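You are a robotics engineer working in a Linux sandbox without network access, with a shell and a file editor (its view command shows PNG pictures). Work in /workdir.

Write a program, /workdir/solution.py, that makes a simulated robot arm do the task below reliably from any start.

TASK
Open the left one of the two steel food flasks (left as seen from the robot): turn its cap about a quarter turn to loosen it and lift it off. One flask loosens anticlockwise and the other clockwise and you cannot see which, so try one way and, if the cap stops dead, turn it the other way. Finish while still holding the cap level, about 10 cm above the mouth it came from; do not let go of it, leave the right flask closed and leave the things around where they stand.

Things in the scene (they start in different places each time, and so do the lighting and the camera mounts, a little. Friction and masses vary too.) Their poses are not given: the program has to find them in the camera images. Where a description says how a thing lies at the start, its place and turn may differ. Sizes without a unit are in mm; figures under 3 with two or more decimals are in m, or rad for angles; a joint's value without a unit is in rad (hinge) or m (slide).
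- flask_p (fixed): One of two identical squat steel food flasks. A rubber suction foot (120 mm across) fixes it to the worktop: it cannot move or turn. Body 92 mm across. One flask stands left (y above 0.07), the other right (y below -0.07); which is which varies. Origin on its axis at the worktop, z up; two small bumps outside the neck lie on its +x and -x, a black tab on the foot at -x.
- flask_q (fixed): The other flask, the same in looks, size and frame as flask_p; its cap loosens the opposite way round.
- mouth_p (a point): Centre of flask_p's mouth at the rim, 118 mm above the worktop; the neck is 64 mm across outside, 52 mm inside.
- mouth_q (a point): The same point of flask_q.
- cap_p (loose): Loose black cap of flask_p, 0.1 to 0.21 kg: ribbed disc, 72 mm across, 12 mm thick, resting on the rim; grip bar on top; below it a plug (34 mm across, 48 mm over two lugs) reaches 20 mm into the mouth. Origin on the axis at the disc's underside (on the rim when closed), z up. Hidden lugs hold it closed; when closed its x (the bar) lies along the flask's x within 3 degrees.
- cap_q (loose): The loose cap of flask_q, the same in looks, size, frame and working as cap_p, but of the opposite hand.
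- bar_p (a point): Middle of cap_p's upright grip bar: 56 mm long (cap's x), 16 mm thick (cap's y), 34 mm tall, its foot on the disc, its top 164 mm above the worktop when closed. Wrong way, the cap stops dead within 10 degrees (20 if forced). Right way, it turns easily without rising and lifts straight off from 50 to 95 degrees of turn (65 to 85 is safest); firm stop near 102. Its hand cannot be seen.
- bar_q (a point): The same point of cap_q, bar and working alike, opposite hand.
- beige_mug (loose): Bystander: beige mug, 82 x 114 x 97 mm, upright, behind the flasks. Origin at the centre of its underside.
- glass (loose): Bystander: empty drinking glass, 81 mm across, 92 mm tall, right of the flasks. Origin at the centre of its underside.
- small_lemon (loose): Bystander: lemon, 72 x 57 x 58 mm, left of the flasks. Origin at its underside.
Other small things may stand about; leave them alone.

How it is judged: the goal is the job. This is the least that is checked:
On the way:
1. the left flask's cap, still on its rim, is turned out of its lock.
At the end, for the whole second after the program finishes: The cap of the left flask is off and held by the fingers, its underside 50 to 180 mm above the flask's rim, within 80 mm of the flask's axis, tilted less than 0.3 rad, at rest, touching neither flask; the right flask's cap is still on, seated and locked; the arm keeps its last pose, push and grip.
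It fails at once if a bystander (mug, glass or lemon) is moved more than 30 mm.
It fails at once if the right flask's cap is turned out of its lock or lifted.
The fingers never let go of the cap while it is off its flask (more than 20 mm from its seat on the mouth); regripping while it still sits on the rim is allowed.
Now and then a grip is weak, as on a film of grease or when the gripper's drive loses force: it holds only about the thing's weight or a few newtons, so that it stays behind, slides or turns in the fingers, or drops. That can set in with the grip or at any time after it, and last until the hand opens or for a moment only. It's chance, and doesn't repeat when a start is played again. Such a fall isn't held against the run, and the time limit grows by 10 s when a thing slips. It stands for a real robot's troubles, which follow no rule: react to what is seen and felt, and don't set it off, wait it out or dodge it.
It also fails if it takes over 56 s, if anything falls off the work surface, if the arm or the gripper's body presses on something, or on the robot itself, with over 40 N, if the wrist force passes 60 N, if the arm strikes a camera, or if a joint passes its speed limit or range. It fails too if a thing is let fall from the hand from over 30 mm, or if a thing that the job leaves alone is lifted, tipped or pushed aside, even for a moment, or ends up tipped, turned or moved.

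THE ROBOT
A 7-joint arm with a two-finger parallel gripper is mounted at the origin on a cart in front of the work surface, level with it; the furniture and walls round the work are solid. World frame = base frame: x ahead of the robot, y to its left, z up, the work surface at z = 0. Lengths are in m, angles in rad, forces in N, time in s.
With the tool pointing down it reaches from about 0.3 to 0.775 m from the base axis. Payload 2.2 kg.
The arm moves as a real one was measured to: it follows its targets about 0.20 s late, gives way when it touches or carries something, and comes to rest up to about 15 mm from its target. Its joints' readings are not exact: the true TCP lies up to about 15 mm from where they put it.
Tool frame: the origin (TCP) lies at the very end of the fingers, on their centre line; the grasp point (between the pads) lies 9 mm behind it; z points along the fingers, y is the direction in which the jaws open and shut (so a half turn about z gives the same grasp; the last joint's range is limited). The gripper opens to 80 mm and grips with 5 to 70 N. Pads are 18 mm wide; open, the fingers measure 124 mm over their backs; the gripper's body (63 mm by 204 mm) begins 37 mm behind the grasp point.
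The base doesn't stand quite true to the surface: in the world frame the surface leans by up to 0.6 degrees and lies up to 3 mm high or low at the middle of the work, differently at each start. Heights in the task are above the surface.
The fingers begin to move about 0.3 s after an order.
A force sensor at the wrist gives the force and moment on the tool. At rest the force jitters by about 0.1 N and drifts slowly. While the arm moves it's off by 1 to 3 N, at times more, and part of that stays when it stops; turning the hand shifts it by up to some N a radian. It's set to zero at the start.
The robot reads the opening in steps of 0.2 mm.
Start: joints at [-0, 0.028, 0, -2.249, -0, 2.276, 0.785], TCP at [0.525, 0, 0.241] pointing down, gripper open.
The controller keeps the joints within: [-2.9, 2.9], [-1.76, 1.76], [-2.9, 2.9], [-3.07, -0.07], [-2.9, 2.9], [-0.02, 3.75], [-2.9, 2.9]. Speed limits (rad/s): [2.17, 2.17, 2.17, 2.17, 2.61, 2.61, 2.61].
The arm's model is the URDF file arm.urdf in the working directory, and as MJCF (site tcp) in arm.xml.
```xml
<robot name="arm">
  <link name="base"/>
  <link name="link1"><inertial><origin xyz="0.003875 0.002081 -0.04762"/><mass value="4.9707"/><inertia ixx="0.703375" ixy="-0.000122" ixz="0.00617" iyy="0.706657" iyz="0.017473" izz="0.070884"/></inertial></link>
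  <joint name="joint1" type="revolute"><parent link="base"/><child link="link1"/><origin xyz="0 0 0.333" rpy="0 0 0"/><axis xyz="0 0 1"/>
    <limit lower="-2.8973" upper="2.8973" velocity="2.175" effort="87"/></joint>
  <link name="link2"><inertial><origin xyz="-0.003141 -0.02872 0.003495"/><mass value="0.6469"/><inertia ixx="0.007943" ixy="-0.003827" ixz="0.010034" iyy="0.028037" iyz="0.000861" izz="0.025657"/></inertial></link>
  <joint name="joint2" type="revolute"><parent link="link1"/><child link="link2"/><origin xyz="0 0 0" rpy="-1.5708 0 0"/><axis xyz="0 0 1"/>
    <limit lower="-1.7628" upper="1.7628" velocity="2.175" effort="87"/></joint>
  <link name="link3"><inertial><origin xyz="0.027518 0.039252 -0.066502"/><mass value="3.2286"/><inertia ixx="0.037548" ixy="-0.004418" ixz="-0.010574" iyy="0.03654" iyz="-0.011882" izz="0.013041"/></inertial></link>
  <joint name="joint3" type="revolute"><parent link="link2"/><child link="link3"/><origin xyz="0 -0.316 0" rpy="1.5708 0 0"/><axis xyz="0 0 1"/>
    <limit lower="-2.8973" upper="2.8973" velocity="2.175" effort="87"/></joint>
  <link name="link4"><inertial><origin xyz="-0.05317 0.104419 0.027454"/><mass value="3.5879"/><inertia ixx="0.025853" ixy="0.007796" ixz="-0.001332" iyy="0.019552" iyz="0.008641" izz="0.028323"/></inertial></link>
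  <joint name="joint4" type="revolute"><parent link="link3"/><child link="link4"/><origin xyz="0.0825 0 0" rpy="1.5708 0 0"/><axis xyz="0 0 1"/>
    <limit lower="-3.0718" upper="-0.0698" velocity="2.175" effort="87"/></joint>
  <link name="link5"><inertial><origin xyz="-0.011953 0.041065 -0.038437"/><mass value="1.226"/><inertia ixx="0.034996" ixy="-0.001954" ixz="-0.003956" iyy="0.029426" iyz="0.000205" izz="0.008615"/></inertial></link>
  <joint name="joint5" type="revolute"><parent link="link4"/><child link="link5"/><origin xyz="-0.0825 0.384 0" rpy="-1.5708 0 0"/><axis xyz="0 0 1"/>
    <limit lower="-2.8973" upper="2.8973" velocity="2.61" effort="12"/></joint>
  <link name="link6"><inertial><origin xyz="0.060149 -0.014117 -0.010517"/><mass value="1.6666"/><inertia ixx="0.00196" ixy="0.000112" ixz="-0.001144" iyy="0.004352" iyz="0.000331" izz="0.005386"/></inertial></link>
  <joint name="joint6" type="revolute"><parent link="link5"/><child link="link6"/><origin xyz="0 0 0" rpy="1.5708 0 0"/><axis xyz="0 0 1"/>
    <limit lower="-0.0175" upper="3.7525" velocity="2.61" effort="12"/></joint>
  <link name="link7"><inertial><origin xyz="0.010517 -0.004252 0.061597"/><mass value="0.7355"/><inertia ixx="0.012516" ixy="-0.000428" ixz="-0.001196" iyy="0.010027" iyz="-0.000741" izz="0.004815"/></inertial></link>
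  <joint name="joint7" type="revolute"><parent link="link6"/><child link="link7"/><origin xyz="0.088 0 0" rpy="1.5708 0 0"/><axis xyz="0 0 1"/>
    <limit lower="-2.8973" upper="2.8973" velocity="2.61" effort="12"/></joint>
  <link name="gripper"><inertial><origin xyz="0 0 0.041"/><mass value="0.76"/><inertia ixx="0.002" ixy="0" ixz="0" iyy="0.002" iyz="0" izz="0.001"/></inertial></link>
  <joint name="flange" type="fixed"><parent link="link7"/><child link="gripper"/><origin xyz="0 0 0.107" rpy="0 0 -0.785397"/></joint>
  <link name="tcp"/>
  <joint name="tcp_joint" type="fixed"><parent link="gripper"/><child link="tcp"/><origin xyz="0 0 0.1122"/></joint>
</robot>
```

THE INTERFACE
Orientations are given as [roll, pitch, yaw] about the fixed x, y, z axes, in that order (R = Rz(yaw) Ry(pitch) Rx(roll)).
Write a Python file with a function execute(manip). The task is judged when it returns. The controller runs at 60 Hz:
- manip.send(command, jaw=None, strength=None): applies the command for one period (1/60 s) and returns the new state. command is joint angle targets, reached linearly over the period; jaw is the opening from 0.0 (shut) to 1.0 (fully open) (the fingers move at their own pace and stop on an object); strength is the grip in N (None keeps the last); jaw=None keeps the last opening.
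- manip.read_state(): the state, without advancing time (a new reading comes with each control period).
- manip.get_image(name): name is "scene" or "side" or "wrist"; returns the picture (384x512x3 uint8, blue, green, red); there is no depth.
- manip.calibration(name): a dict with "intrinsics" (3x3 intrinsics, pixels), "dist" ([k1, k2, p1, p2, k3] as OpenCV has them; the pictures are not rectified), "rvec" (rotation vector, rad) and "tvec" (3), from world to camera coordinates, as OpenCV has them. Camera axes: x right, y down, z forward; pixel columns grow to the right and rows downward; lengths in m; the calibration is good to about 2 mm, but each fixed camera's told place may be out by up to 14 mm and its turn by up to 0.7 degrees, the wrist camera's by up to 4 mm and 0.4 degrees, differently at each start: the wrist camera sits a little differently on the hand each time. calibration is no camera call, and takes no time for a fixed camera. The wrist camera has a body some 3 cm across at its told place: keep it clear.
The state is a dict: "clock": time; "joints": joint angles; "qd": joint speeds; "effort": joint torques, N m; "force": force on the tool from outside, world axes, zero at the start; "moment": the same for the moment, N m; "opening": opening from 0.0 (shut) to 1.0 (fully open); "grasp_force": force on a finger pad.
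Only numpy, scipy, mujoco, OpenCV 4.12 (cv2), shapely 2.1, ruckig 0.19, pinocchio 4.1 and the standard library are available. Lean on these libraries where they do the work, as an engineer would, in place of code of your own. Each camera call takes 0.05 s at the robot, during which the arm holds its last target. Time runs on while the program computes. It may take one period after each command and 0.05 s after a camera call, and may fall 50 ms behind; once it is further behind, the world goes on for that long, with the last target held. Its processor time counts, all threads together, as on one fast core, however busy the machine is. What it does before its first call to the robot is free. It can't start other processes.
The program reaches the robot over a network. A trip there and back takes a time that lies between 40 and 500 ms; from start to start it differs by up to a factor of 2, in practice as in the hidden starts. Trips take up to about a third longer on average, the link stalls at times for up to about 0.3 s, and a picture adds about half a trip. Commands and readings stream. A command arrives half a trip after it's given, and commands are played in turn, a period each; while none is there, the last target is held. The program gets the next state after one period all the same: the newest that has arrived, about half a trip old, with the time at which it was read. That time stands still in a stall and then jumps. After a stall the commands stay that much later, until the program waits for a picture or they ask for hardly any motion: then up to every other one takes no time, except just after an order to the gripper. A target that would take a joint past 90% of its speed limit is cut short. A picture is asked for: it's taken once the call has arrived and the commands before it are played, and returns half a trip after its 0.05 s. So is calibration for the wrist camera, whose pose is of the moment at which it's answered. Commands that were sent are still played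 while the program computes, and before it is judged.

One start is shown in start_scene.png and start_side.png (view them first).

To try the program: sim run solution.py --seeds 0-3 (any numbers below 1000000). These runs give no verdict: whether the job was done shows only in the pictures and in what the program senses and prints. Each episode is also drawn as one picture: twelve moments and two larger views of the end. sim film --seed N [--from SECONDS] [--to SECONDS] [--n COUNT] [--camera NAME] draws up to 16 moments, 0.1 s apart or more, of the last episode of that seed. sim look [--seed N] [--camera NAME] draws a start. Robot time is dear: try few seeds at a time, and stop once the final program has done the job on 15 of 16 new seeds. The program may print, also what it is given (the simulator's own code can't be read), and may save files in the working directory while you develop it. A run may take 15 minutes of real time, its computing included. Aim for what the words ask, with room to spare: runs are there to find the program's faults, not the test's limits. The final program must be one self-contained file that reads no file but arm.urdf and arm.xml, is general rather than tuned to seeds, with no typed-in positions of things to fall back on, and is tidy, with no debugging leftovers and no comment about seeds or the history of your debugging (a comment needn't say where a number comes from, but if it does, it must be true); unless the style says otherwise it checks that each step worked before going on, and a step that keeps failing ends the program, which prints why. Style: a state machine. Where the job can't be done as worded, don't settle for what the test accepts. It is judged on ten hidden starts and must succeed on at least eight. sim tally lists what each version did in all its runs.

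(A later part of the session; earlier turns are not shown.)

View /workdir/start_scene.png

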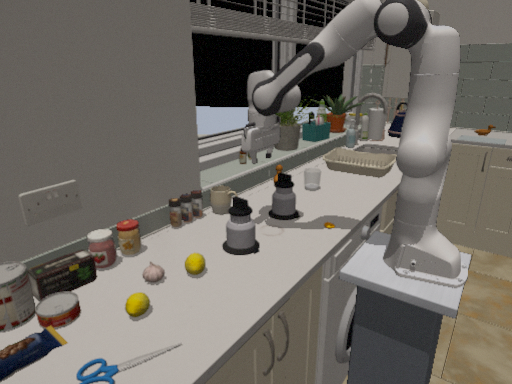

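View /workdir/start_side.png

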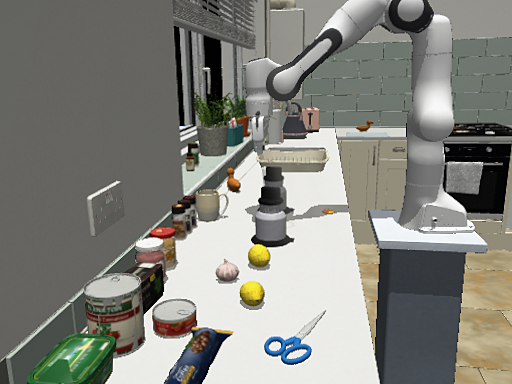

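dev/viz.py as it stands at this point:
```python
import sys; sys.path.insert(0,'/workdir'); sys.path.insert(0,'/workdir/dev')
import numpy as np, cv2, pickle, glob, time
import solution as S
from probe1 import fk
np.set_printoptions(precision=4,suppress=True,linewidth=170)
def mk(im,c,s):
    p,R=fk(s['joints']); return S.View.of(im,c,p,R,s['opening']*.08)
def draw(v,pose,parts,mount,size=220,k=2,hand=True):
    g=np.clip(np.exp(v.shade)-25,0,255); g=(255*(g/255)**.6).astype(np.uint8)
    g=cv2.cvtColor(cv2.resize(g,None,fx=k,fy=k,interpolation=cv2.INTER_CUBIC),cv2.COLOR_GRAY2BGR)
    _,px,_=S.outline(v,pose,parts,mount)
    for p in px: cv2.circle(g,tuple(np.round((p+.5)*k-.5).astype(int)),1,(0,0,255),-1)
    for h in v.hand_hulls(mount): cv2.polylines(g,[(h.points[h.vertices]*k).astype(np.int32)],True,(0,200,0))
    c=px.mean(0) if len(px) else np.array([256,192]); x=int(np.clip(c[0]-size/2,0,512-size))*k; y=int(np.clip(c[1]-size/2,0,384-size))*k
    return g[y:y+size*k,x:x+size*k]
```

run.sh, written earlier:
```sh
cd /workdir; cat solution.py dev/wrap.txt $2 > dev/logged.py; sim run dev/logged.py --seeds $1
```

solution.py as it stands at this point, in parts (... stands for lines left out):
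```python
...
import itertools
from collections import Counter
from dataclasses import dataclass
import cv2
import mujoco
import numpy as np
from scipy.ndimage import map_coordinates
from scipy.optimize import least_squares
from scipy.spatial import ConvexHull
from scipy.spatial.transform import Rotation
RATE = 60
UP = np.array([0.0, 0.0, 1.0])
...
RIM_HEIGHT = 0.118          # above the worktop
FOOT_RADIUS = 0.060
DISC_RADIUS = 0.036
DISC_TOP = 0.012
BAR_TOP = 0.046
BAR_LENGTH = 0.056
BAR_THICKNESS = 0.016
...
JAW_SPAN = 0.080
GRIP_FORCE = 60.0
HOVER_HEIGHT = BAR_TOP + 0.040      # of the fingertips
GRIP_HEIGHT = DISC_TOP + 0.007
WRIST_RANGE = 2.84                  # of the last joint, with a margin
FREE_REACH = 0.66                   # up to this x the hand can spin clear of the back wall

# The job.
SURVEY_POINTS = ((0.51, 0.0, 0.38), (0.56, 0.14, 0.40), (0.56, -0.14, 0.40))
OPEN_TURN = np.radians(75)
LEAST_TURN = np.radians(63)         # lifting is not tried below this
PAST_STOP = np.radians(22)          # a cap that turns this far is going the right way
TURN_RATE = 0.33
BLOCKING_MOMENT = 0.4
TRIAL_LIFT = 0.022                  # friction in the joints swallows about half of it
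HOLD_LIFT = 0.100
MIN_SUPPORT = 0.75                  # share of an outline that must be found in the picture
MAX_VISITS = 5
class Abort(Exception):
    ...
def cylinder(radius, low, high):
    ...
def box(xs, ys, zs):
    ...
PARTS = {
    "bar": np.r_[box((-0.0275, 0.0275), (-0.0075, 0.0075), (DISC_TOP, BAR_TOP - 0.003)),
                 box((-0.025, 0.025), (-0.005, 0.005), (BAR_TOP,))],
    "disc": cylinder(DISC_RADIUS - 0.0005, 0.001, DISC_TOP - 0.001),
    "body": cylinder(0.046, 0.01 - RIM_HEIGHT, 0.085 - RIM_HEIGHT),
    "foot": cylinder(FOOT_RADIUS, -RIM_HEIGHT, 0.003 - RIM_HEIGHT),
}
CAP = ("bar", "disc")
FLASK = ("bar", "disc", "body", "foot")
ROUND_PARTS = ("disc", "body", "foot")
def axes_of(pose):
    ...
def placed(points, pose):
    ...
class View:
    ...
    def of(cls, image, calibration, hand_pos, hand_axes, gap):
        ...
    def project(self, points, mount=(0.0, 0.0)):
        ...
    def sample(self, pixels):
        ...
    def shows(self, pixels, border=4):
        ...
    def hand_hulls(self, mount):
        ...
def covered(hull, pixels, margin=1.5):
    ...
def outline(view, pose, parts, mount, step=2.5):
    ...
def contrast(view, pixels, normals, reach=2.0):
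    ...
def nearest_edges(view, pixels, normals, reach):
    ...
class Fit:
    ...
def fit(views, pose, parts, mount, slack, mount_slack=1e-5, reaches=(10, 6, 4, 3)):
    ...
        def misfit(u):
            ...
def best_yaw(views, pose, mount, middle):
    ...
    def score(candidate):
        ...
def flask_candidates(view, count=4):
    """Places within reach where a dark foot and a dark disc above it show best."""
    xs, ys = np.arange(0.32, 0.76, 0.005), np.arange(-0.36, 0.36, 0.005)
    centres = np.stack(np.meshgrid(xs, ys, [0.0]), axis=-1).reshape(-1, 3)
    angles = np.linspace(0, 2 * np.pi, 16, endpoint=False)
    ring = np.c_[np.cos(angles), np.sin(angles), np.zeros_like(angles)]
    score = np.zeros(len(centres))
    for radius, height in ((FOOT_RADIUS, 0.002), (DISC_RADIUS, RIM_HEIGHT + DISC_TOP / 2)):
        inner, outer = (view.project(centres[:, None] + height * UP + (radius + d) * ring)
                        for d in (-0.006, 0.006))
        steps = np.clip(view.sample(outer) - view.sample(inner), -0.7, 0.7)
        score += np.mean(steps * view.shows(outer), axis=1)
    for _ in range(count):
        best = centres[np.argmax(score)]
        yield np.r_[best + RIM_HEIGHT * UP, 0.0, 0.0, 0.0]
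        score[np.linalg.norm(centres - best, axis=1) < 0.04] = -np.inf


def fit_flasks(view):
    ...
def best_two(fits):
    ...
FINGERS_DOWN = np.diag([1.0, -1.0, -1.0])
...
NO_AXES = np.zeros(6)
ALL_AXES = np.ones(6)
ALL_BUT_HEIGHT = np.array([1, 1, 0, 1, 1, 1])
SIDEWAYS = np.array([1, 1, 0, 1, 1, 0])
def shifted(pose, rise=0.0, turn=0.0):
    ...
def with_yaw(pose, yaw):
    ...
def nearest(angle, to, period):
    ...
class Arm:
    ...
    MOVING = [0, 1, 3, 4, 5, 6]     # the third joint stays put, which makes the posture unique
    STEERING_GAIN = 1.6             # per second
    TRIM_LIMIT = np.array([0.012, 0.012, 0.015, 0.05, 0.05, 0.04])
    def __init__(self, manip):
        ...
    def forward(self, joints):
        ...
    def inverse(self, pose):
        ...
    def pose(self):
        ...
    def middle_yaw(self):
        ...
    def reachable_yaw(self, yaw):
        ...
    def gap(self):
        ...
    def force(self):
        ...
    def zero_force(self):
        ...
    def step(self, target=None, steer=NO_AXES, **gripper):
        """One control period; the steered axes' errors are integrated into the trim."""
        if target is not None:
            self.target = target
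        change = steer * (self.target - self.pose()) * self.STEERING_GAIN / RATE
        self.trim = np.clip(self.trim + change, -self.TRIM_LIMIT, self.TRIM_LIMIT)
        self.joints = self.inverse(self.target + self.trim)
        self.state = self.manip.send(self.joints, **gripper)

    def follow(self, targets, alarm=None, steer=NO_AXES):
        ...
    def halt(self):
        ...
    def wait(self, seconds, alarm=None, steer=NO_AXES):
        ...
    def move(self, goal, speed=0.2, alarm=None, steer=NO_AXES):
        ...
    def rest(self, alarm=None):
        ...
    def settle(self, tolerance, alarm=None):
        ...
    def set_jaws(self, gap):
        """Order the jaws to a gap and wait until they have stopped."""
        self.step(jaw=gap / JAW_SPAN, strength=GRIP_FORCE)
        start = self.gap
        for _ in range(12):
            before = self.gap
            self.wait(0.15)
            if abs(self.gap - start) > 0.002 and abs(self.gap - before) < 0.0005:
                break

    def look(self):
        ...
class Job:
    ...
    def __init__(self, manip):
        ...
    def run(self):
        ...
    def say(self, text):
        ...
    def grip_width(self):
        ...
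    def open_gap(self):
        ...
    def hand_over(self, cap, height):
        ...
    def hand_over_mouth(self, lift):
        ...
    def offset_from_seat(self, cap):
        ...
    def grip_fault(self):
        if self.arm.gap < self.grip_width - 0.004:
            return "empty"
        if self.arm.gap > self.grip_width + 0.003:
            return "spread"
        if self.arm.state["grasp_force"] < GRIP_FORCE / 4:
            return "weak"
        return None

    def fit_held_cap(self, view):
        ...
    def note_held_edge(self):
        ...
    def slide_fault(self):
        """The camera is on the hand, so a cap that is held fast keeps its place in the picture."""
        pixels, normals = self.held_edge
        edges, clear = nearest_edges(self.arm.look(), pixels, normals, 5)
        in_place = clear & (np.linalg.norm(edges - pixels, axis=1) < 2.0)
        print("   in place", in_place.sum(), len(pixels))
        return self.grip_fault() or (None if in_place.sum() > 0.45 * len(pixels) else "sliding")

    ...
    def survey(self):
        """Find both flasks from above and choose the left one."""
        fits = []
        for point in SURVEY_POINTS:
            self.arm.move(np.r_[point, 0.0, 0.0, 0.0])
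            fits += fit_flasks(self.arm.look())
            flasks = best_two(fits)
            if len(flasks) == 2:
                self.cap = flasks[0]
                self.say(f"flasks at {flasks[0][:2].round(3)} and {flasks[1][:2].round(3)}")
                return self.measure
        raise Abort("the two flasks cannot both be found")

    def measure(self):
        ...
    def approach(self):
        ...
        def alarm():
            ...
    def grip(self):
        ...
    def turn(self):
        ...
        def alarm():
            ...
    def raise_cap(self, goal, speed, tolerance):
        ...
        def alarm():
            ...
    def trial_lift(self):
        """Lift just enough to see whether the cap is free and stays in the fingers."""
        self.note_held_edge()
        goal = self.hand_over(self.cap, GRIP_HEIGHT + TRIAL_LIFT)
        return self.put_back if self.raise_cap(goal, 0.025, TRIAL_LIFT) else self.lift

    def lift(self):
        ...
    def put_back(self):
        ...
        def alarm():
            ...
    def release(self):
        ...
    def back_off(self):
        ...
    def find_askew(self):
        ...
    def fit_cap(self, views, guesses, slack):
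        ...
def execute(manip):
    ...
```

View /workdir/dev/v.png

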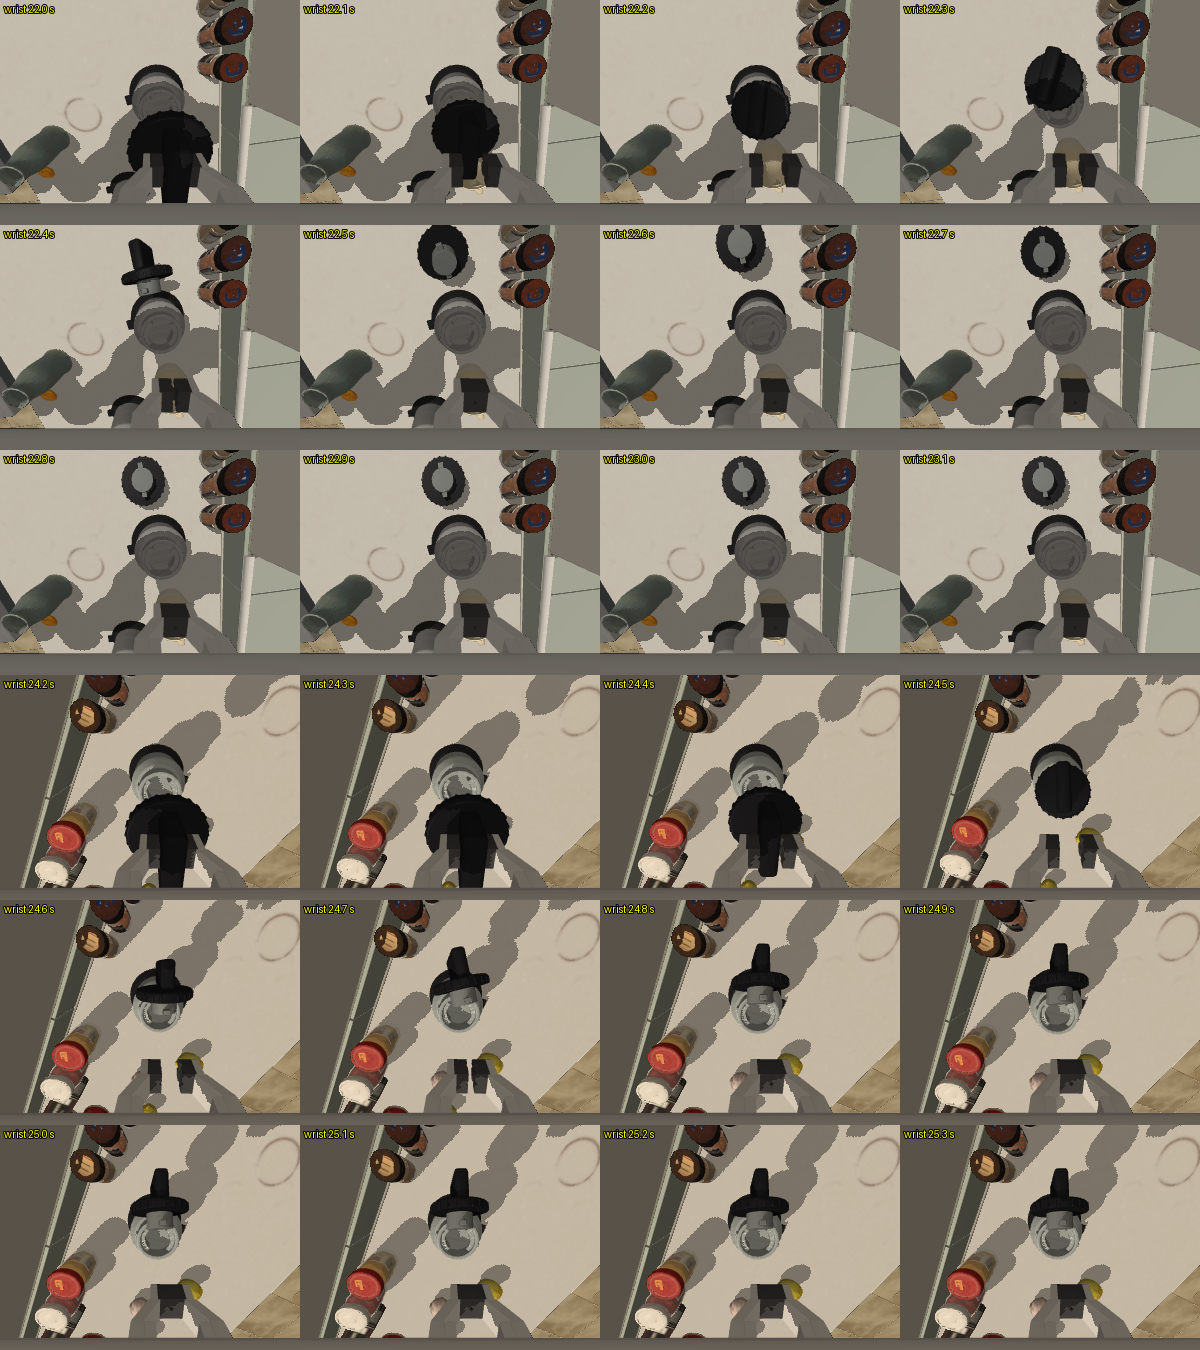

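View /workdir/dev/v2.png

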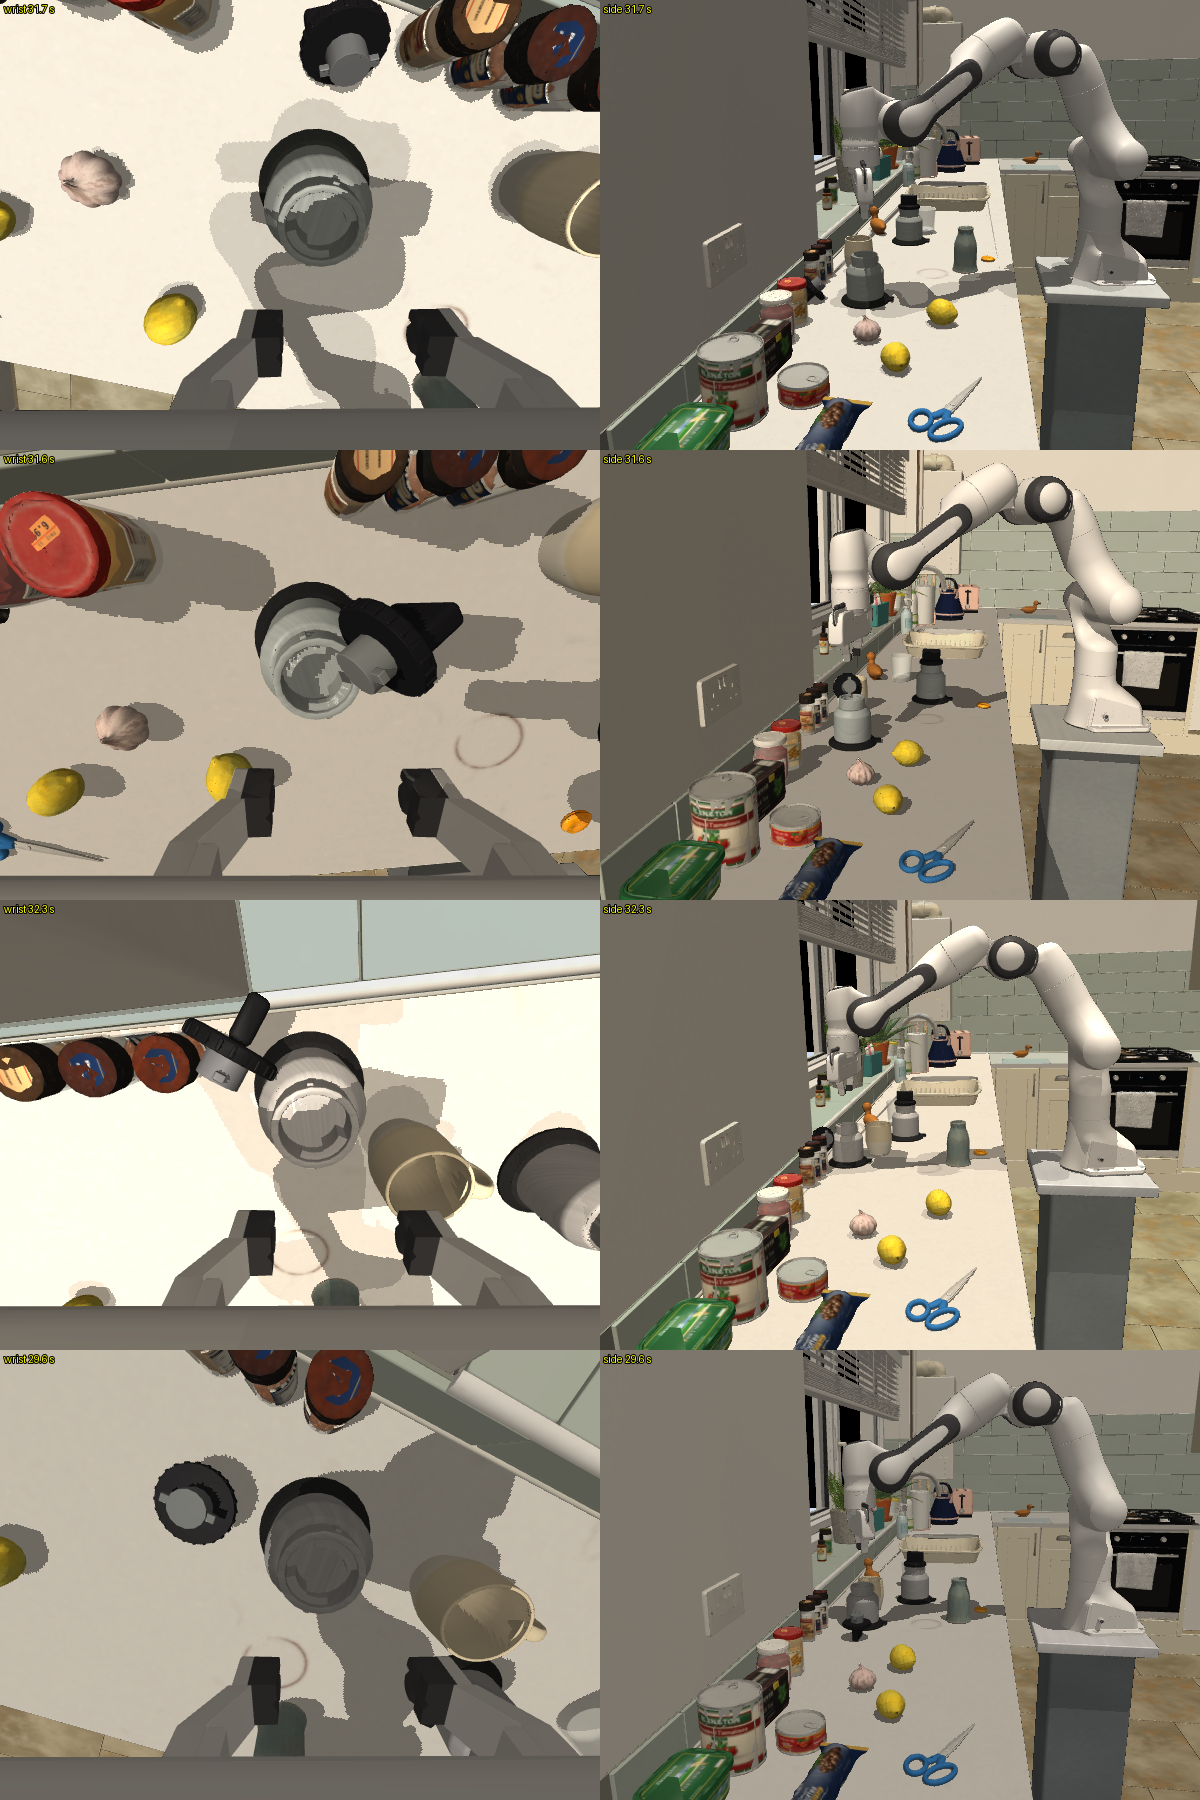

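```bash
cd /workdir; sed -i 's/self.raise_cap(goal, 0.025, TRIAL_LIFT)/self.raise_cap(goal, 0.025, 0.012)/' solution.py; bash dev/run.sh 10-17 | cut -c1-200 | grep -v -e printed -e drawn
```

```text
seed 10: ran (24.09 s, 0.44 s of it while the program computed)
  peaks (forces smoothed over 0.04 s; joint_speed as a share of its limit): {'wrist_N': 6.17, 'joint_speed': 0.57}
      1.6 s  flasks at [0.557 0.044] and [ 0.474 -0.258]
      7.8 s  cap at [0.557 0.045 0.122], bar at -22 degrees, 93% of the outline found
     12.9 s  grip: good, gap 15.6 mm
     17.5 s  turn: free, at 74 degrees
       in place 86 86
     19.6 s  lift: good, 11 mm up, 1 mm from the axis
       in place 86 86
     22.7 s  lift: good, 99 mm up, 0 mm from the axis
    done: the cap is held above the left flask
    dev/data/r_218899544.pkl
seed 11: ran (25.6 s, 0.42 s of it while the program computed)
  peaks (forces smoothed over 0.04 s; joint_speed as a share of its limit): {'wrist_N': 2.87, 'joint_speed': 0.59}
      1.6 s  flasks at [0.481 0.081] and [ 0.372 -0.197]
      8.2 s  cap at [0.48  0.086 0.117], bar at -29 degrees, 90% of the outline found
     14.1 s  grip: good, gap 15.6 mm
     18.8 s  turn: free, at 74 degrees
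       in place 93 93
     20.9 s  lift: good, 12 mm up, 1 mm from the axis
       in place 93 93
     24.2 s  lift: good, 100 mm up, 0 mm from the axis
    done: the cap is held above the left flask
    dev/data/r_218900488.pkl
seed 12: ran (27.37 s, 0.52 s of it while the program computed)
  peaks (forces smoothed over 0.04 s; joint_speed as a share of its limit): {'wrist_N': 5.72, 'joint_speed': 0.6}
      1.6 s  flasks at [0.441 0.257] and [ 0.575 -0.344]
      8.6 s  cap at [0.428 0.256 0.123], bar at -24 degrees, 92% of the outline found
     14.8 s  grip: good, gap 15.6 mm
     15.9 s  turn: blocked, at 4 degrees
     20.6 s  turn: free, at -74 degrees
       in place 92 92
     22.7 s  lift: good, 11 mm up, 0 mm from the axis
       in place 92 92
     26.0 s  lift: good, 99 mm up, 0 mm from the axis
    done: the cap is held above the left flask
    dev/data/r_218904201.pkl
seed 13: ran (29.1 s, 0.76 s of it while the program computed)
  peaks (forces smoothed over 0.04 s; joint_speed as a share of its limit): {'wrist_N': 6.33, 'joint_speed': 0.58}
      1.7 s  flasks at [0.525 0.235] and [ 0.478 -0.071]
      8.9 s  cap at [0.513 0.243 0.126], bar at -31 degrees, 93% of the outline found
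     15.4 s  grip: good, gap 15.6 mm
     16.6 s  turn: blocked, at 5 degrees
     21.8 s  turn: free, at -74 degrees
       in place 98 98
     24.4 s  lift: good, 10 mm up, 1 mm from the axis
       in place 98 98
     27.6 s  lift: good, 100 mm up, 0 mm from the axis
    done: the cap is held above the left flask
    dev/data/r_218908992.pkl
seed 14: ran (26.22 s, 0.34 s of it while the program computed)
  peaks (forces smoothed over 0.04 s; joint_speed as a share of its limit): {'wrist_N': 3.79, 'joint_speed': 0.52}
      1.6 s  flasks at [0.522 0.067] and [ 0.524 -0.117]
      7.6 s  cap at [0.52  0.072 0.123], bar at 8 degrees, 93% of the outline found
     13.1 s  grip: good, gap 15.6 mm
     14.3 s  turn: blocked, at 6 degrees
     19.4 s  turn: free, at -74 degrees
       in place 87 87
     21.7 s  lift: good, 12 mm up, 0 mm from the axis
       in place 87 87
     24.9 s  lift: good, 99 mm up, 0 mm from the axis
    done: the cap is held above the left flask
    dev/data/r_218940187.pkl
seed 15: ran (33.82 s, 0.42 s of it while the program computed)
  peaks (forces smoothed over 0.04 s; joint_speed as a share of its limit): {'wrist_N': 4.42, 'joint_speed': 0.55}
      1.6 s  flasks at [0.55  0.128] and [ 0.466 -0.339]
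      8.3 s  cap at [0.543 0.131 0.124], bar at -28 degrees, 90% of the outline found
     14.8 s  grip: good, gap 15.7 mm
     15.5 s  turn: weak, at -0 degrees
       back_off Fit(pose=array([ 0.5439,  0.1314,  0.1256,  0.0056, -0.0243, -0.4775]), mount=array([0.0006, 0.0037]), support=np.float64(0.965034965034965)) 0.0010391878725371654 0.001843228565938165
     18.3 s  the cap sits on the rim, at 1 degrees
     22.2 s  grip: good, gap 15.6 mm
     26.8 s  turn: free, at 75 degrees
       in place 86 86
     29.1 s  lift: good, 12 mm up, 2 mm from the axis
       in place 86 86
     32.4 s  lift: good, 99 mm up, 1 mm from the axis
    done: the cap is held above the left flask
    dev/data/r_218951377.pkl
seed 16: ran (26.21 s, 0.63 s of it while the program computed)
  peaks (forces smoothed over 0.04 s; joint_speed as a share of its limit): {'wrist_N': 4.77, 'joint_speed': 0.53}
      1.6 s  flasks at [0.529 0.05 ] and [ 0.473 -0.129]
      8.3 s  cap at [0.528 0.054 0.128], bar at 17 degrees, 93% of the outline found
     13.2 s  grip: good, gap 15.6 mm
     14.5 s  turn: blocked, at 5 degrees
     19.3 s  turn: free, at -74 degrees
       in place 80 87
     21.5 s  lift: good, 13 mm up, 1 mm from the axis
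       in place 86 87
     24.8 s  lift: good, 100 mm up, 1 mm from the axis
    done: the cap is held above the left flask
    dev/data/r_218946569.pkl
seed 17: ran (24.25 s, 0.44 s of it while the program computed)
  peaks (forces smoothed over 0.04 s; joint_speed as a share of its limit): {'wrist_N': 7.23, 'joint_speed': 0.55}
      1.6 s  flasks at [0.607 0.062] and [ 0.496 -0.164]
      7.8 s  cap at [0.601 0.07  0.127], bar at -12 degrees, 91% of the outline found
     13.0 s  grip: good, gap 15.6 mm
     17.7 s  turn: free, at 74 degrees
       in place 90 90
     20.6 s  lift: good, 22 mm up, 5 mm from the axis
       in place 90 90
     22.9 s  lift: good, 100 mm up, 1 mm from the axis
    done: the cap is held above the left flask
    dev/data/r_218949498.pkl
8 run
```

```bash
cd /workdir; python3 dev/show.py dev/data/r_218949498.pkl 12; cp dev/v.png dev/v2.png;  python3 dev/show.py dev/data/r_218951377.pkl 12; python3 -c "
import cv2,numpy as np
cv2.imwrite('dev/v.png',np.vstack([cv2.imread('dev/v.png')[:840],cv2.imread('dev/v2.png')[:840]]))"
```

View /workdir/dev/v.png

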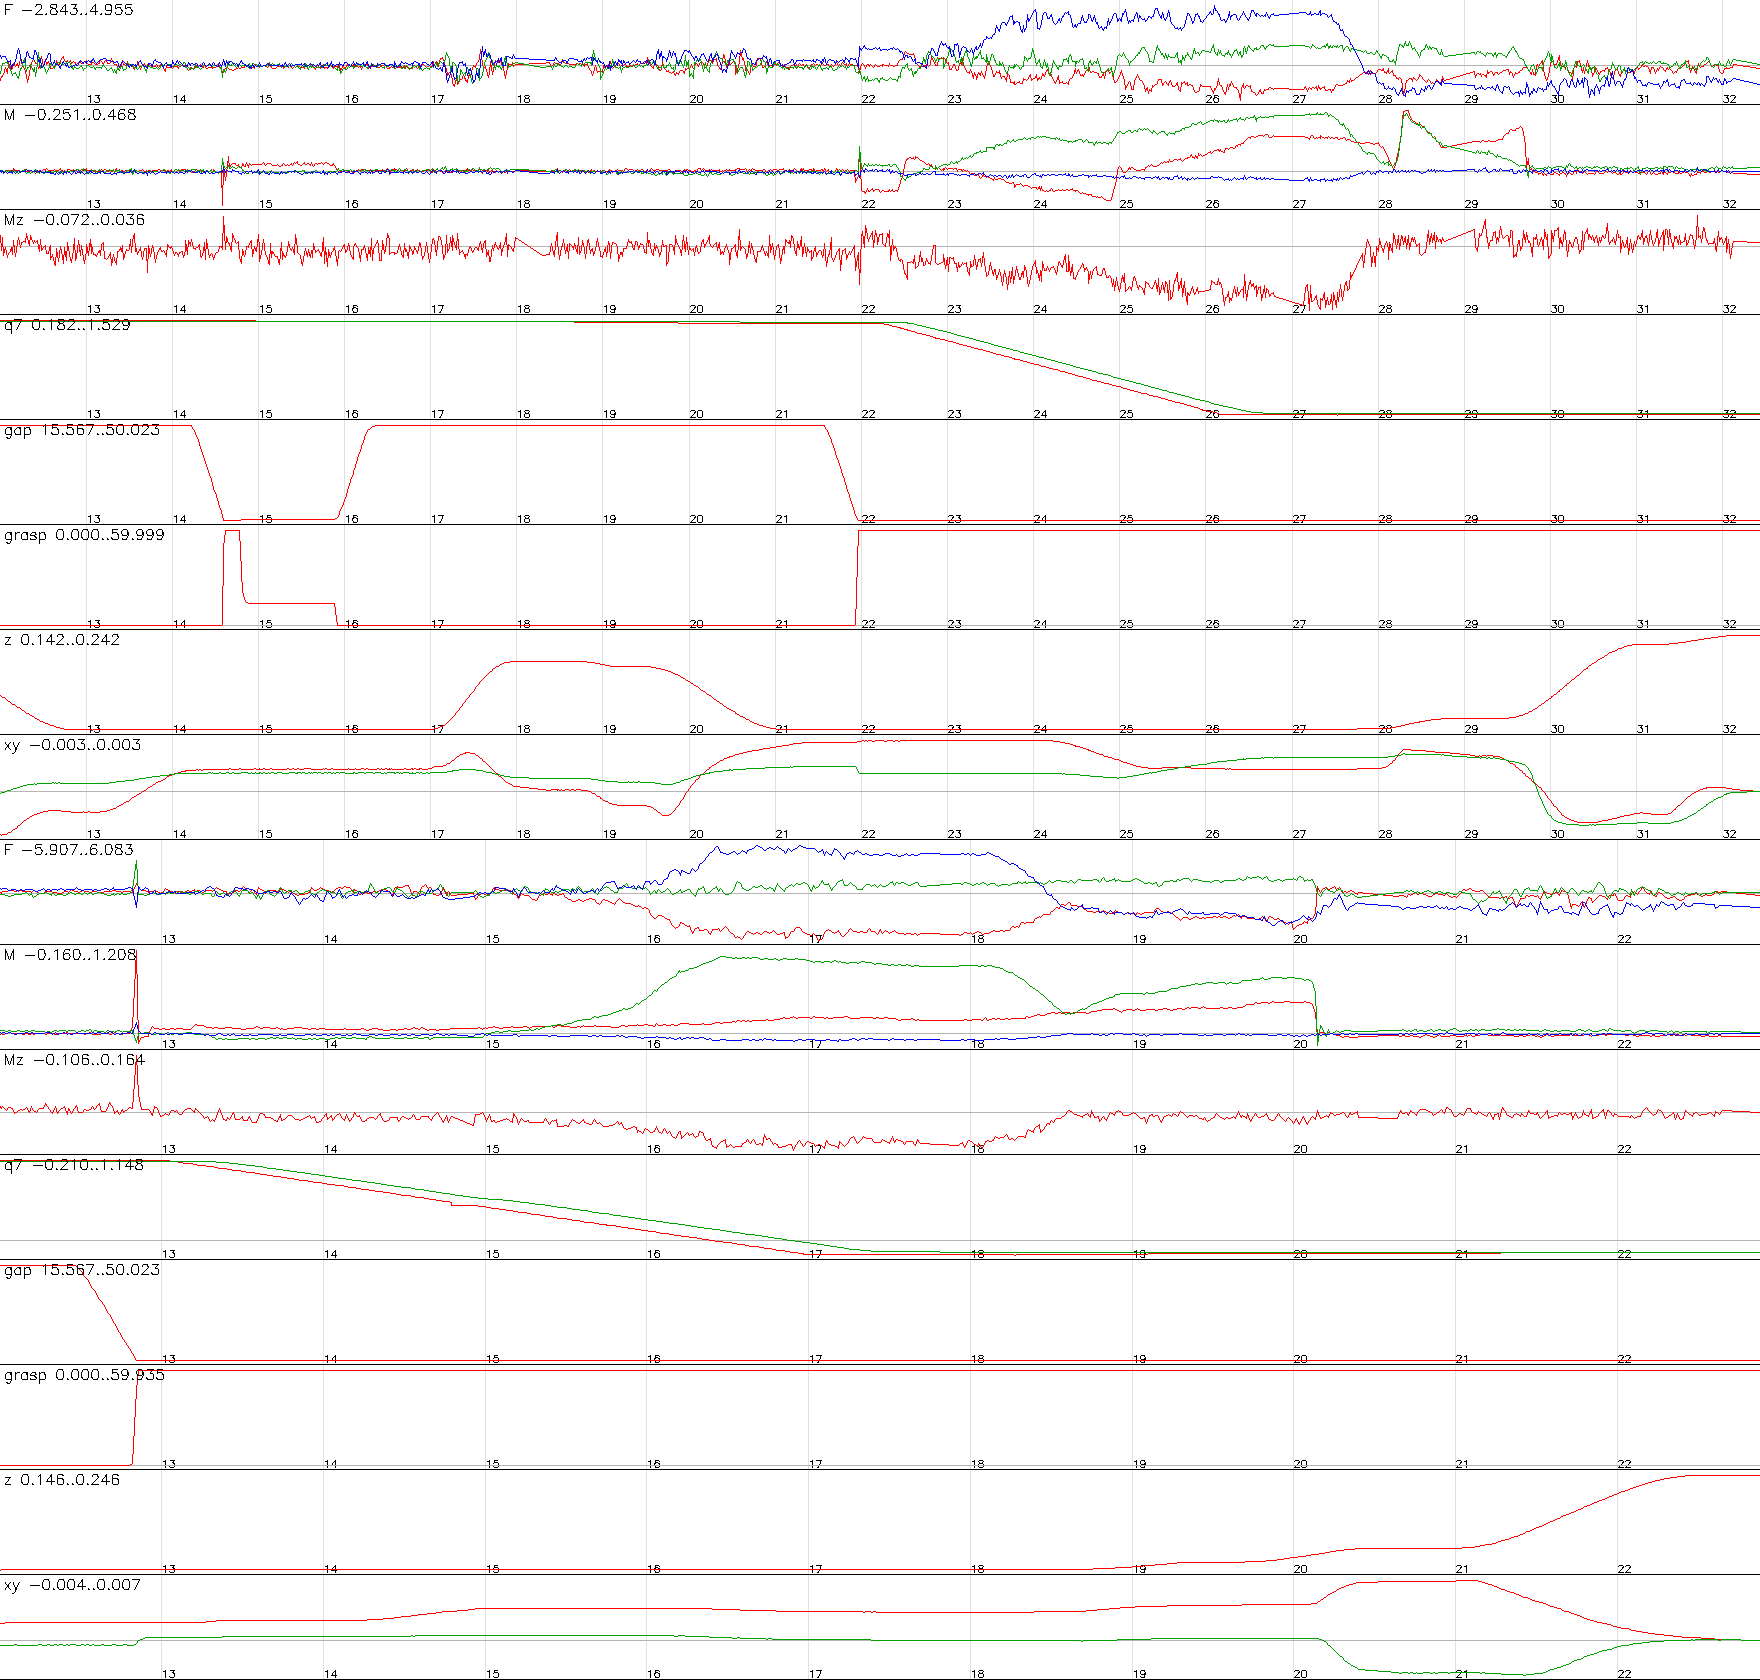

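```bash
cd /workdir; python3 - <<'EOF'
s=open('solution.py').read()
def rep(a,b):
    global s
    assert s.count(a)==1,a
    s=s.replace(a,b)
rep('< GRIP_FORCE / 4:','< 0.7 * GRIP_FORCE:')
rep('''        self.trim = np.clip(self.trim + change,''','''        if change[:2] @ self.force[:2] < -2.0 * np.linalg.norm(change[:2]):
            change[:2] = 0.0        # do not steer against something that pushes back
        self.trim = np.clip(self.trim + change,''')
rep('''            before = self.gap
            self.wait(0.15)
            if abs(self.gap - start) > 0.002 and abs(self.gap - before) < 0.0005:
                break
''','''            before, clock = self.gap, self.state["clock"]
            self.wait(0.15)
            fresh = self.state["clock"] > clock + 0.08      # readings freeze when the link stalls
            if fresh and abs(self.gap - start) > 0.002 and abs(self.gap - before) < 0.0005:
                break
''')
rep("np.arange(0.32, 0.76, 0.005), np.arange(-0.36, 0.36, 0.005)","np.arange(0.28, 0.76, 0.005), np.arange(-0.42, 0.42, 0.005)")
rep('''                self.cap = flasks[0]
                self.say(f"flasks at {flasks[0][:2].round(3)} and {flasks[1][:2].round(3)}")
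                return self.measure
        raise Abort("the two flasks cannot both be found")
''','''                break
        if not flasks or (len(flasks) == 1 and flasks[0][1] < SURELY_LEFT):
            raise Abort("the left flask cannot be made out")
        self.cap = flasks[0]
        self.say("flasks at " + " and ".join(str(pose[:2].round(3)) for pose in flasks))
        return self.measure
''')
rep("OPEN_TURN =","SURELY_LEFT = 0.07                  # a flask at a greater y cannot be the right one\nOPEN_TURN =")
open('solution.py','w').write(s)

base=open('dev/inj_drop.txt').read()
open('dev/inj_low.txt','w').write(base.replace('DROP_AT=0.06','DROP_AT=0.013'))
open('dev/inj_weak.txt','w').write(base.replace("return dict(jaw=0.0168/0.08)","return dict(strength=10.)").replace("DUR=14","DUR=-1").replace('DROP_AT=0.06','DROP_AT=0.07'))
open('dev/inj_grease.txt','w').write('''
_g={'on':0}
_tl=Job.trial_lift; _gf=Job.grip_fault; _rel=Job.release
def trial_lift(self):
    if _g['on']==0:
        _g['on']=1; self.arm.step(jaw=0.0166/0.08); self.arm.wait(0.5); print('INJECT grease')
    return _tl(self)
def grip_fault(self):
    r=_gf(self); return None if r=='weak' and _g['on']==1 else r
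def release(self): _g['on']=2; return _rel(self)
Job.trial_lift=trial_lift; Job.grip_fault=grip_fault; Job.release=release
''')
open('dev/inj_wall.txt','w').write('''
_w={'q':None,'n':0}
def INJECT(log,k):
    if not log: return k
    return k
_step=Arm.step
def step(self,*a,**k):
    _step(self,*a,**k); s=self.state
    if _w['q'] is None and s['grasp_force']>30: _w['q']=s['joints'][6]
    if _w['q'] is not None and _w['n']<5 and abs(s['joints'][6]-_w['q'])>0.7:
        _w['n']+=1; s['moment']=np.array([0,0,np.sign(s['joints'][6]-_w['q'])*1.0])
Arm.step=step
''')
EOF
f() { bash dev/run.sh $1 $2 | cut -c1-200 | grep -v -e printed -e drawn; }
f 20,21 dev/inj_low.txt; f 22 dev/inj_weak.txt; f 23 dev/inj_grease.txt; f 114 dev/inj_wall.txt
cat > dev/a4.py <<'EOF'
from viz import *
for f in sorted(glob.glob('dev/data/r_*')):
    log,V,fits=pickle.load(open(f,'rb'))
    print([round(float(r['support']),2) for idx,p,r,c in fits if idx==[0]])
EOF
python3 dev/a4.py | paste - - -
```

```text
seed 20: ran (37.31 s, 0.46 s of it while the program computed)
  peaks (forces smoothed over 0.04 s; joint_speed as a share of its limit): {'wrist_N': 3.63, 'joint_speed': 0.52}
      1.6 s  flasks at [0.452 0.224] and [ 0.572 -0.194]
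      8.4 s  cap at [0.442 0.228 0.123], bar at 26 degrees, 92% of the outline found
     13.7 s  grip: good, gap 15.6 mm
     14.9 s  turn: blocked, at 4 degrees
     19.7 s  turn: free, at -74 degrees
       in place 88 88
     21.8 s  lift: good, 13 mm up, 1 mm from the axis
    INJECT 22.2
     22.8 s  lift: weak, 43 mm up, 1 mm from the axis
     23.4 s  the cap has left the fingers
       back_off Fit(pose=array([ 0.441 ,  0.2277,  0.1238, -0.0058, -0.0446, -0.8472]), mount=array([ 0.0011, -0.0001]), support=np.float64(0.965034965034965)) 0.0005975519052811443 0.0012814664869980
     25.8 s  the cap sits on the rim, at -74 degrees
     29.6 s  grip: good, gap 15.6 mm
     30.1 s  turn: free, at -74 degrees
       in place 86 86
     32.4 s  lift: good, 13 mm up, 1 mm from the axis
       in place 86 86
     35.9 s  lift: good, 101 mm up, 1 mm from the axis
    done: the cap is held above the left flask
    dev/data/r_219091735.pkl
seed 21: ran (34.93 s, 0.54 s of it while the program computed)
  peaks (forces smoothed over 0.04 s; joint_speed as a share of its limit): {'wrist_N': 3.66, 'joint_speed': 0.59}
      1.6 s  flasks at [0.612 0.146] and [ 0.486 -0.087]
      8.0 s  cap at [0.604 0.155 0.124], bar at -24 degrees, 93% of the outline found
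     13.0 s  grip: good, gap 15.6 mm
     17.6 s  turn: free, at 74 degrees
       in place 87 87
     19.6 s  lift: good, 12 mm up, 1 mm from the axis
    INJECT 20.075
     20.6 s  lift: weak, 46 mm up, 4 mm from the axis
     21.2 s  the cap has left the fingers
       back_off Fit(pose=array([ 0.6037,  0.1553,  0.1254, -0.0086, -0.0152,  0.9985]), mount=array([-0.0003, -0.0005]), support=np.float64(0.9655172413793104)) 0.00017174755434887592 0.00094879438320
     23.6 s  the cap sits on the rim, at 81 degrees
     27.5 s  grip: good, gap 15.6 mm
     28.3 s  turn: free, at 77 degrees
       in place 88 88
     30.5 s  lift: good, 12 mm up, 2 mm from the axis
       in place 88 88
     33.6 s  lift: good, 99 mm up, 1 mm from the axis
    done: the cap is held above the left flask
    dev/data/r_219092192.pkl
2 run
seed 22: ran (41.28 s, 0.65 s of it while the program computed)
  peaks (forces smoothed over 0.04 s; joint_speed as a share of its limit): {'wrist_N': 12.57, 'joint_speed': 0.52}
      1.7 s  flasks at [0.427 0.146] and [ 0.545 -0.229]
      8.7 s  cap at [0.422 0.148 0.119], bar at 16 degrees, 93% of the outline found
     14.3 s  grip: good, gap 15.6 mm
     15.6 s  turn: blocked, at 5 degrees
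     20.6 s  turn: free, at -74 degrees
       in place 88 88
     22.8 s  lift: good, 13 mm up, 1 mm from the axis
    INJECT 24.225
     24.5 s  lift: weak, 85 mm up, 0 mm from the axis
     27.1 s  put back: 4 mm above the rim
       back_off Fit(pose=array([ 0.4234,  0.1481,  0.1203, -0.0084, -0.0217, -1.0052]), mount=array([ 0.0025, -0.0008]), support=np.float64(0.972027972027972)) 0.0015457656386627123 0.0010863400155740
     30.0 s  the cap sits on the rim, at -73 degrees
     33.9 s  grip: good, gap 15.6 mm
     34.4 s  turn: free, at -73 degrees
       in place 87 87
     36.5 s  lift: good, 10 mm up, 2 mm from the axis
       in place 87 87
     39.9 s  lift: good, 100 mm up, 1 mm from the axis
    done: the cap is held above the left flask
    dev/data/r_219168600.pkl
1 run
seed 23: ran (35.53 s, 0.51 s of it while the program computed)
  peaks (forces smoothed over 0.04 s; joint_speed as a share of its limit): {'wrist_N': 6.64, 'joint_speed': 0.59}
      1.6 s  flasks at [0.581 0.116] and [ 0.564 -0.083]
      7.8 s  cap at [0.577 0.124 0.128], bar at -27 degrees, 92% of the outline found
     13.3 s  grip: good, gap 15.6 mm
     17.8 s  turn: free, at 74 degrees
    INJECT grease
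       in place 24 88
     20.4 s  lift: sliding, 13 mm up, 0 mm from the axis
     22.0 s  put back: 1 mm above the rim
       back_off Fit(pose=array([ 0.5769,  0.1235,  0.1294, -0.0088, -0.027 ,  0.8211]), mount=array([ 0.0022, -0.0008]), support=np.float64(0.971830985915493)) 0.0004693616497046747 0.0013849308164945
     24.8 s  the cap sits on the rim, at 74 degrees
     28.5 s  grip: good, gap 15.6 mm
     28.9 s  turn: free, at 74 degrees
       in place 88 88
     31.0 s  lift: good, 11 mm up, 3 mm from the axis
       in place 83 88
     34.2 s  lift: good, 99 mm up, 1 mm from the axis
    done: the cap is held above the left flask
    dev/data/r_219243402.pkl
1 run
seed 114: ran (39.47 s, 0.63 s of it while the program computed)
  peaks (forces smoothed over 0.04 s; joint_speed as a share of its limit): {'wrist_N': 3.69, 'joint_speed': 0.59}
      1.6 s  flasks at [ 0.697 -0.005] and [ 0.542 -0.284]
      7.9 s  cap at [0.694 0.004 0.122], bar at -1 degrees, 92% of the outline found
     15.2 s  grip: good, gap 15.7 mm
     16.4 s  turn: blocked, at 6 degrees
     20.4 s  turn: blocked, at -41 degrees
       back_off Fit(pose=array([ 0.6931,  0.0048,  0.1217, -0.0252, -0.0398, -0.7814]), mount=array([ 0.0023, -0.    ]), support=np.float64(0.9716312056737588)) 0.0016613521490758973 0.000162061651953
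     23.1 s  the cap sits on the rim, at -44 degrees
     30.4 s  grip: good, gap 55.3 mm
     32.6 s  turn: free, at -74 degrees
       in place 90 90
     34.9 s  lift: good, 11 mm up, 1 mm from the axis
       in place 90 90
     38.1 s  lift: good, 99 mm up, 1 mm from the axis
    done: the cap is held above the left flask
    dev/data/r_219318900.pkl
1 run
[0.98, 0.94, 0.43, 0.22]	[0.91, 0.93, 0.3, 0.24]	[0.96, 0.95, 0.37, 0.19]
[0.94, 0.95, 0.34, 0.25]	[0.9, 0.9, 0.34, 0.23]	[0.96, 0.93, 0.24, 0.27]
[0.87, 0.98, 0.49, 0.36]	[0.89, 0.82, 0.72, 0.24]	[0.94, 0.93, 0.29, 0.63]
[0.96, 0.91, 0.53, 0.36]	[0.87, 0.95, 0.4, 0.38]	[0.96, 0.93, 0.22, 0.42]
[0.89, 0.96, 0.27, 0.34]	[0.94, 0.92, 0.29, 0.7]	[0.71, 0.96, 0.41, 0.38]
[0.94, 0.93, 0.2, 0.43]	[0.99, 0.91, 0.7, 0.34]	[0.97, 0.95, 0.22, 0.3]
[0.93, 0.34, 0.94, 0.24]	[0.95, 0.93, 0.28, 0.26]	[0.95, 0.96, 0.23, 0.22]
[0.96, 0.89, 0.22, 0.38]	[1.0, 0.95, 0.13, 0.24]	[0.96, 0.95, 0.25, 0.31]
[0.89, 0.87, 0.0, 0.5]	[0.95, 0.96, 0.0, 0.22]	[0.95, 0.89, 0.45, 0.0]
[0.96, 0.96, 0.41, 0.0]	[0.94, 0.29, 0.93, 0.2]
```

```bash
cd /workdir; cat > dev/a4.py <<'EOF'
from viz import *
ims=[]
for f in sorted(glob.glob('dev/data/r_*')):
    log,V,fits=pickle.load(open(f,'rb'))
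    for idx,p,r,c in fits:
        if idx==[0] and .48<r['support']<.86:
            im=draw(S.View(**V[0]),r['pose'],p,r['mount'],size=160).copy(); cv2.putText(im,f"{r['support']:.2f} {r['pose'][:3].round(2)}",(3,18),0,.55,(255,0,0),2); ims.append(im)
while len(ims)%4: ims.append(ims[0]*0)
cv2.imwrite('dev/v.png',np.vstack([np.hstack(ims[i:i+4]) for i in range(0,len(ims),4)]))
EOF
python3 dev/a4.py
sed -i 's/> 0.45 \* len(pixels)/> 0.65 * len(pixels)/' solution.py
cat > dev/inj_askew.txt <<'EOF'
_a={'n':0}
_lift=Job.lift
def lift(self):
    r=_lift(self)
    if _a['n']==0:
        _a['n']=1; print('INJECT askew')
        self.cap=with_yaw(self.cap,self.seat[5]+self.direction*0.35)
        self.arm.move(self.hand_over_mouth(0.04)); return self.put_back
    return r
Job.lift=lift
EOF
bash dev/run.sh 24,25 dev/inj_askew.txt | cut -c1-220 | grep -v -e printed
```

View /workdir/dev/v.png

```text
seed 24: ran (47.81 s, 1.05 s of it while the program computed)
  peaks (forces smoothed over 0.04 s; joint_speed as a share of its limit): {'wrist_N': 7.41, 'joint_speed': 0.59}
      1.7 s  flasks at [0.454 0.24 ] and [ 0.602 -0.254]
      8.7 s  cap at [0.441 0.237 0.122], bar at -28 degrees, 91% of the outline found
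     14.8 s  grip: good, gap 15.6 mm
     16.1 s  turn: blocked, at 6 degrees
     20.9 s  turn: free, at -74 degrees
       in place 93 94
     23.3 s  lift: good, 12 mm up, 0 mm from the axis
       in place 93 94
     26.6 s  lift: good, 99 mm up, 0 mm from the axis
    INJECT askew
     30.1 s  put back: 14 mm above the rim
       back_off Fit(pose=array([ 0.441 ,  0.2385,  0.1371,  0.0285, -0.0081,  2.3102]), mount=array([-0.002 ,  0.0032]), support=np.float64(0.9805194805194806)) 0.002023136586227468 0.014619659081595841
       askew Fit(pose=array([ 0.4411,  0.2383,  0.1368,  0.0135, -0.0119,  2.3105]), mount=array([-0.002 ,  0.0032]), support=np.float64(0.9342560553633218)) 0.0018671477104515825 0.014325471382402255
     35.1 s  the cap lies 14 mm above the rim
     40.7 s  grip: good, gap 15.6 mm
       in place 92 92
     43.1 s  lift: good, 27 mm up, 3 mm from the axis
       in place 91 92
     46.4 s  lift: good, 99 mm up, 1 mm from the axis
    done: the cap is held above the left flask
    dev/data/r_219447466.pkl
seed 25: ran (43.76 s, 1.06 s of it while the program computed)
  peaks (forces smoothed over 0.04 s; joint_speed as a share of its limit): {'wrist_N': 8.36, 'joint_speed': 0.54}
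      1.6 s  flasks at [0.512 0.003] and [ 0.485 -0.249]
      7.7 s  cap at [0.512 0.002 0.123], bar at -10 degrees, 92% of the outline found
     12.9 s  grip: good, gap 15.6 mm
     17.5 s  turn: free, at 74 degrees
       in place 88 88
     19.7 s  lift: good, 11 mm up, 0 mm from the axis
       in place 88 88
     22.9 s  lift: good, 99 mm up, 0 mm from the axis
    INJECT askew
     26.3 s  put back: 14 mm above the rim
       back_off Fit(pose=array([ 0.5126,  0.0027,  0.1381, -0.0006, -0.0465,  0.1778]), mount=array([0.0026, 0.0027]), support=np.float64(0.9548387096774194)) 0.0012913748602020316 0.014626308383820761
       askew Fit(pose=array([ 0.5125,  0.0024,  0.1377, -0.0077, -0.0448,  0.1676]), mount=array([0.0026, 0.0027]), support=np.float64(0.9306930693069307)) 0.000995495579025316 0.01424278341827273
     31.1 s  the cap lies 14 mm above the rim
     36.9 s  grip: good, gap 15.6 mm
       in place 89 89
     39.3 s  lift: good, 27 mm up, 4 mm from the axis
       in place 89 89
     42.2 s  lift: good, 99 mm up, 1 mm from the axis
    done: the cap is held above the left flask
    dev/data/r_219441412.pkl
seed 24 drawn, picture: /workdir/pics/film_34_24.png
seed 25 drawn, picture: /workdir/pics/film_34_25.png
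2 run
```

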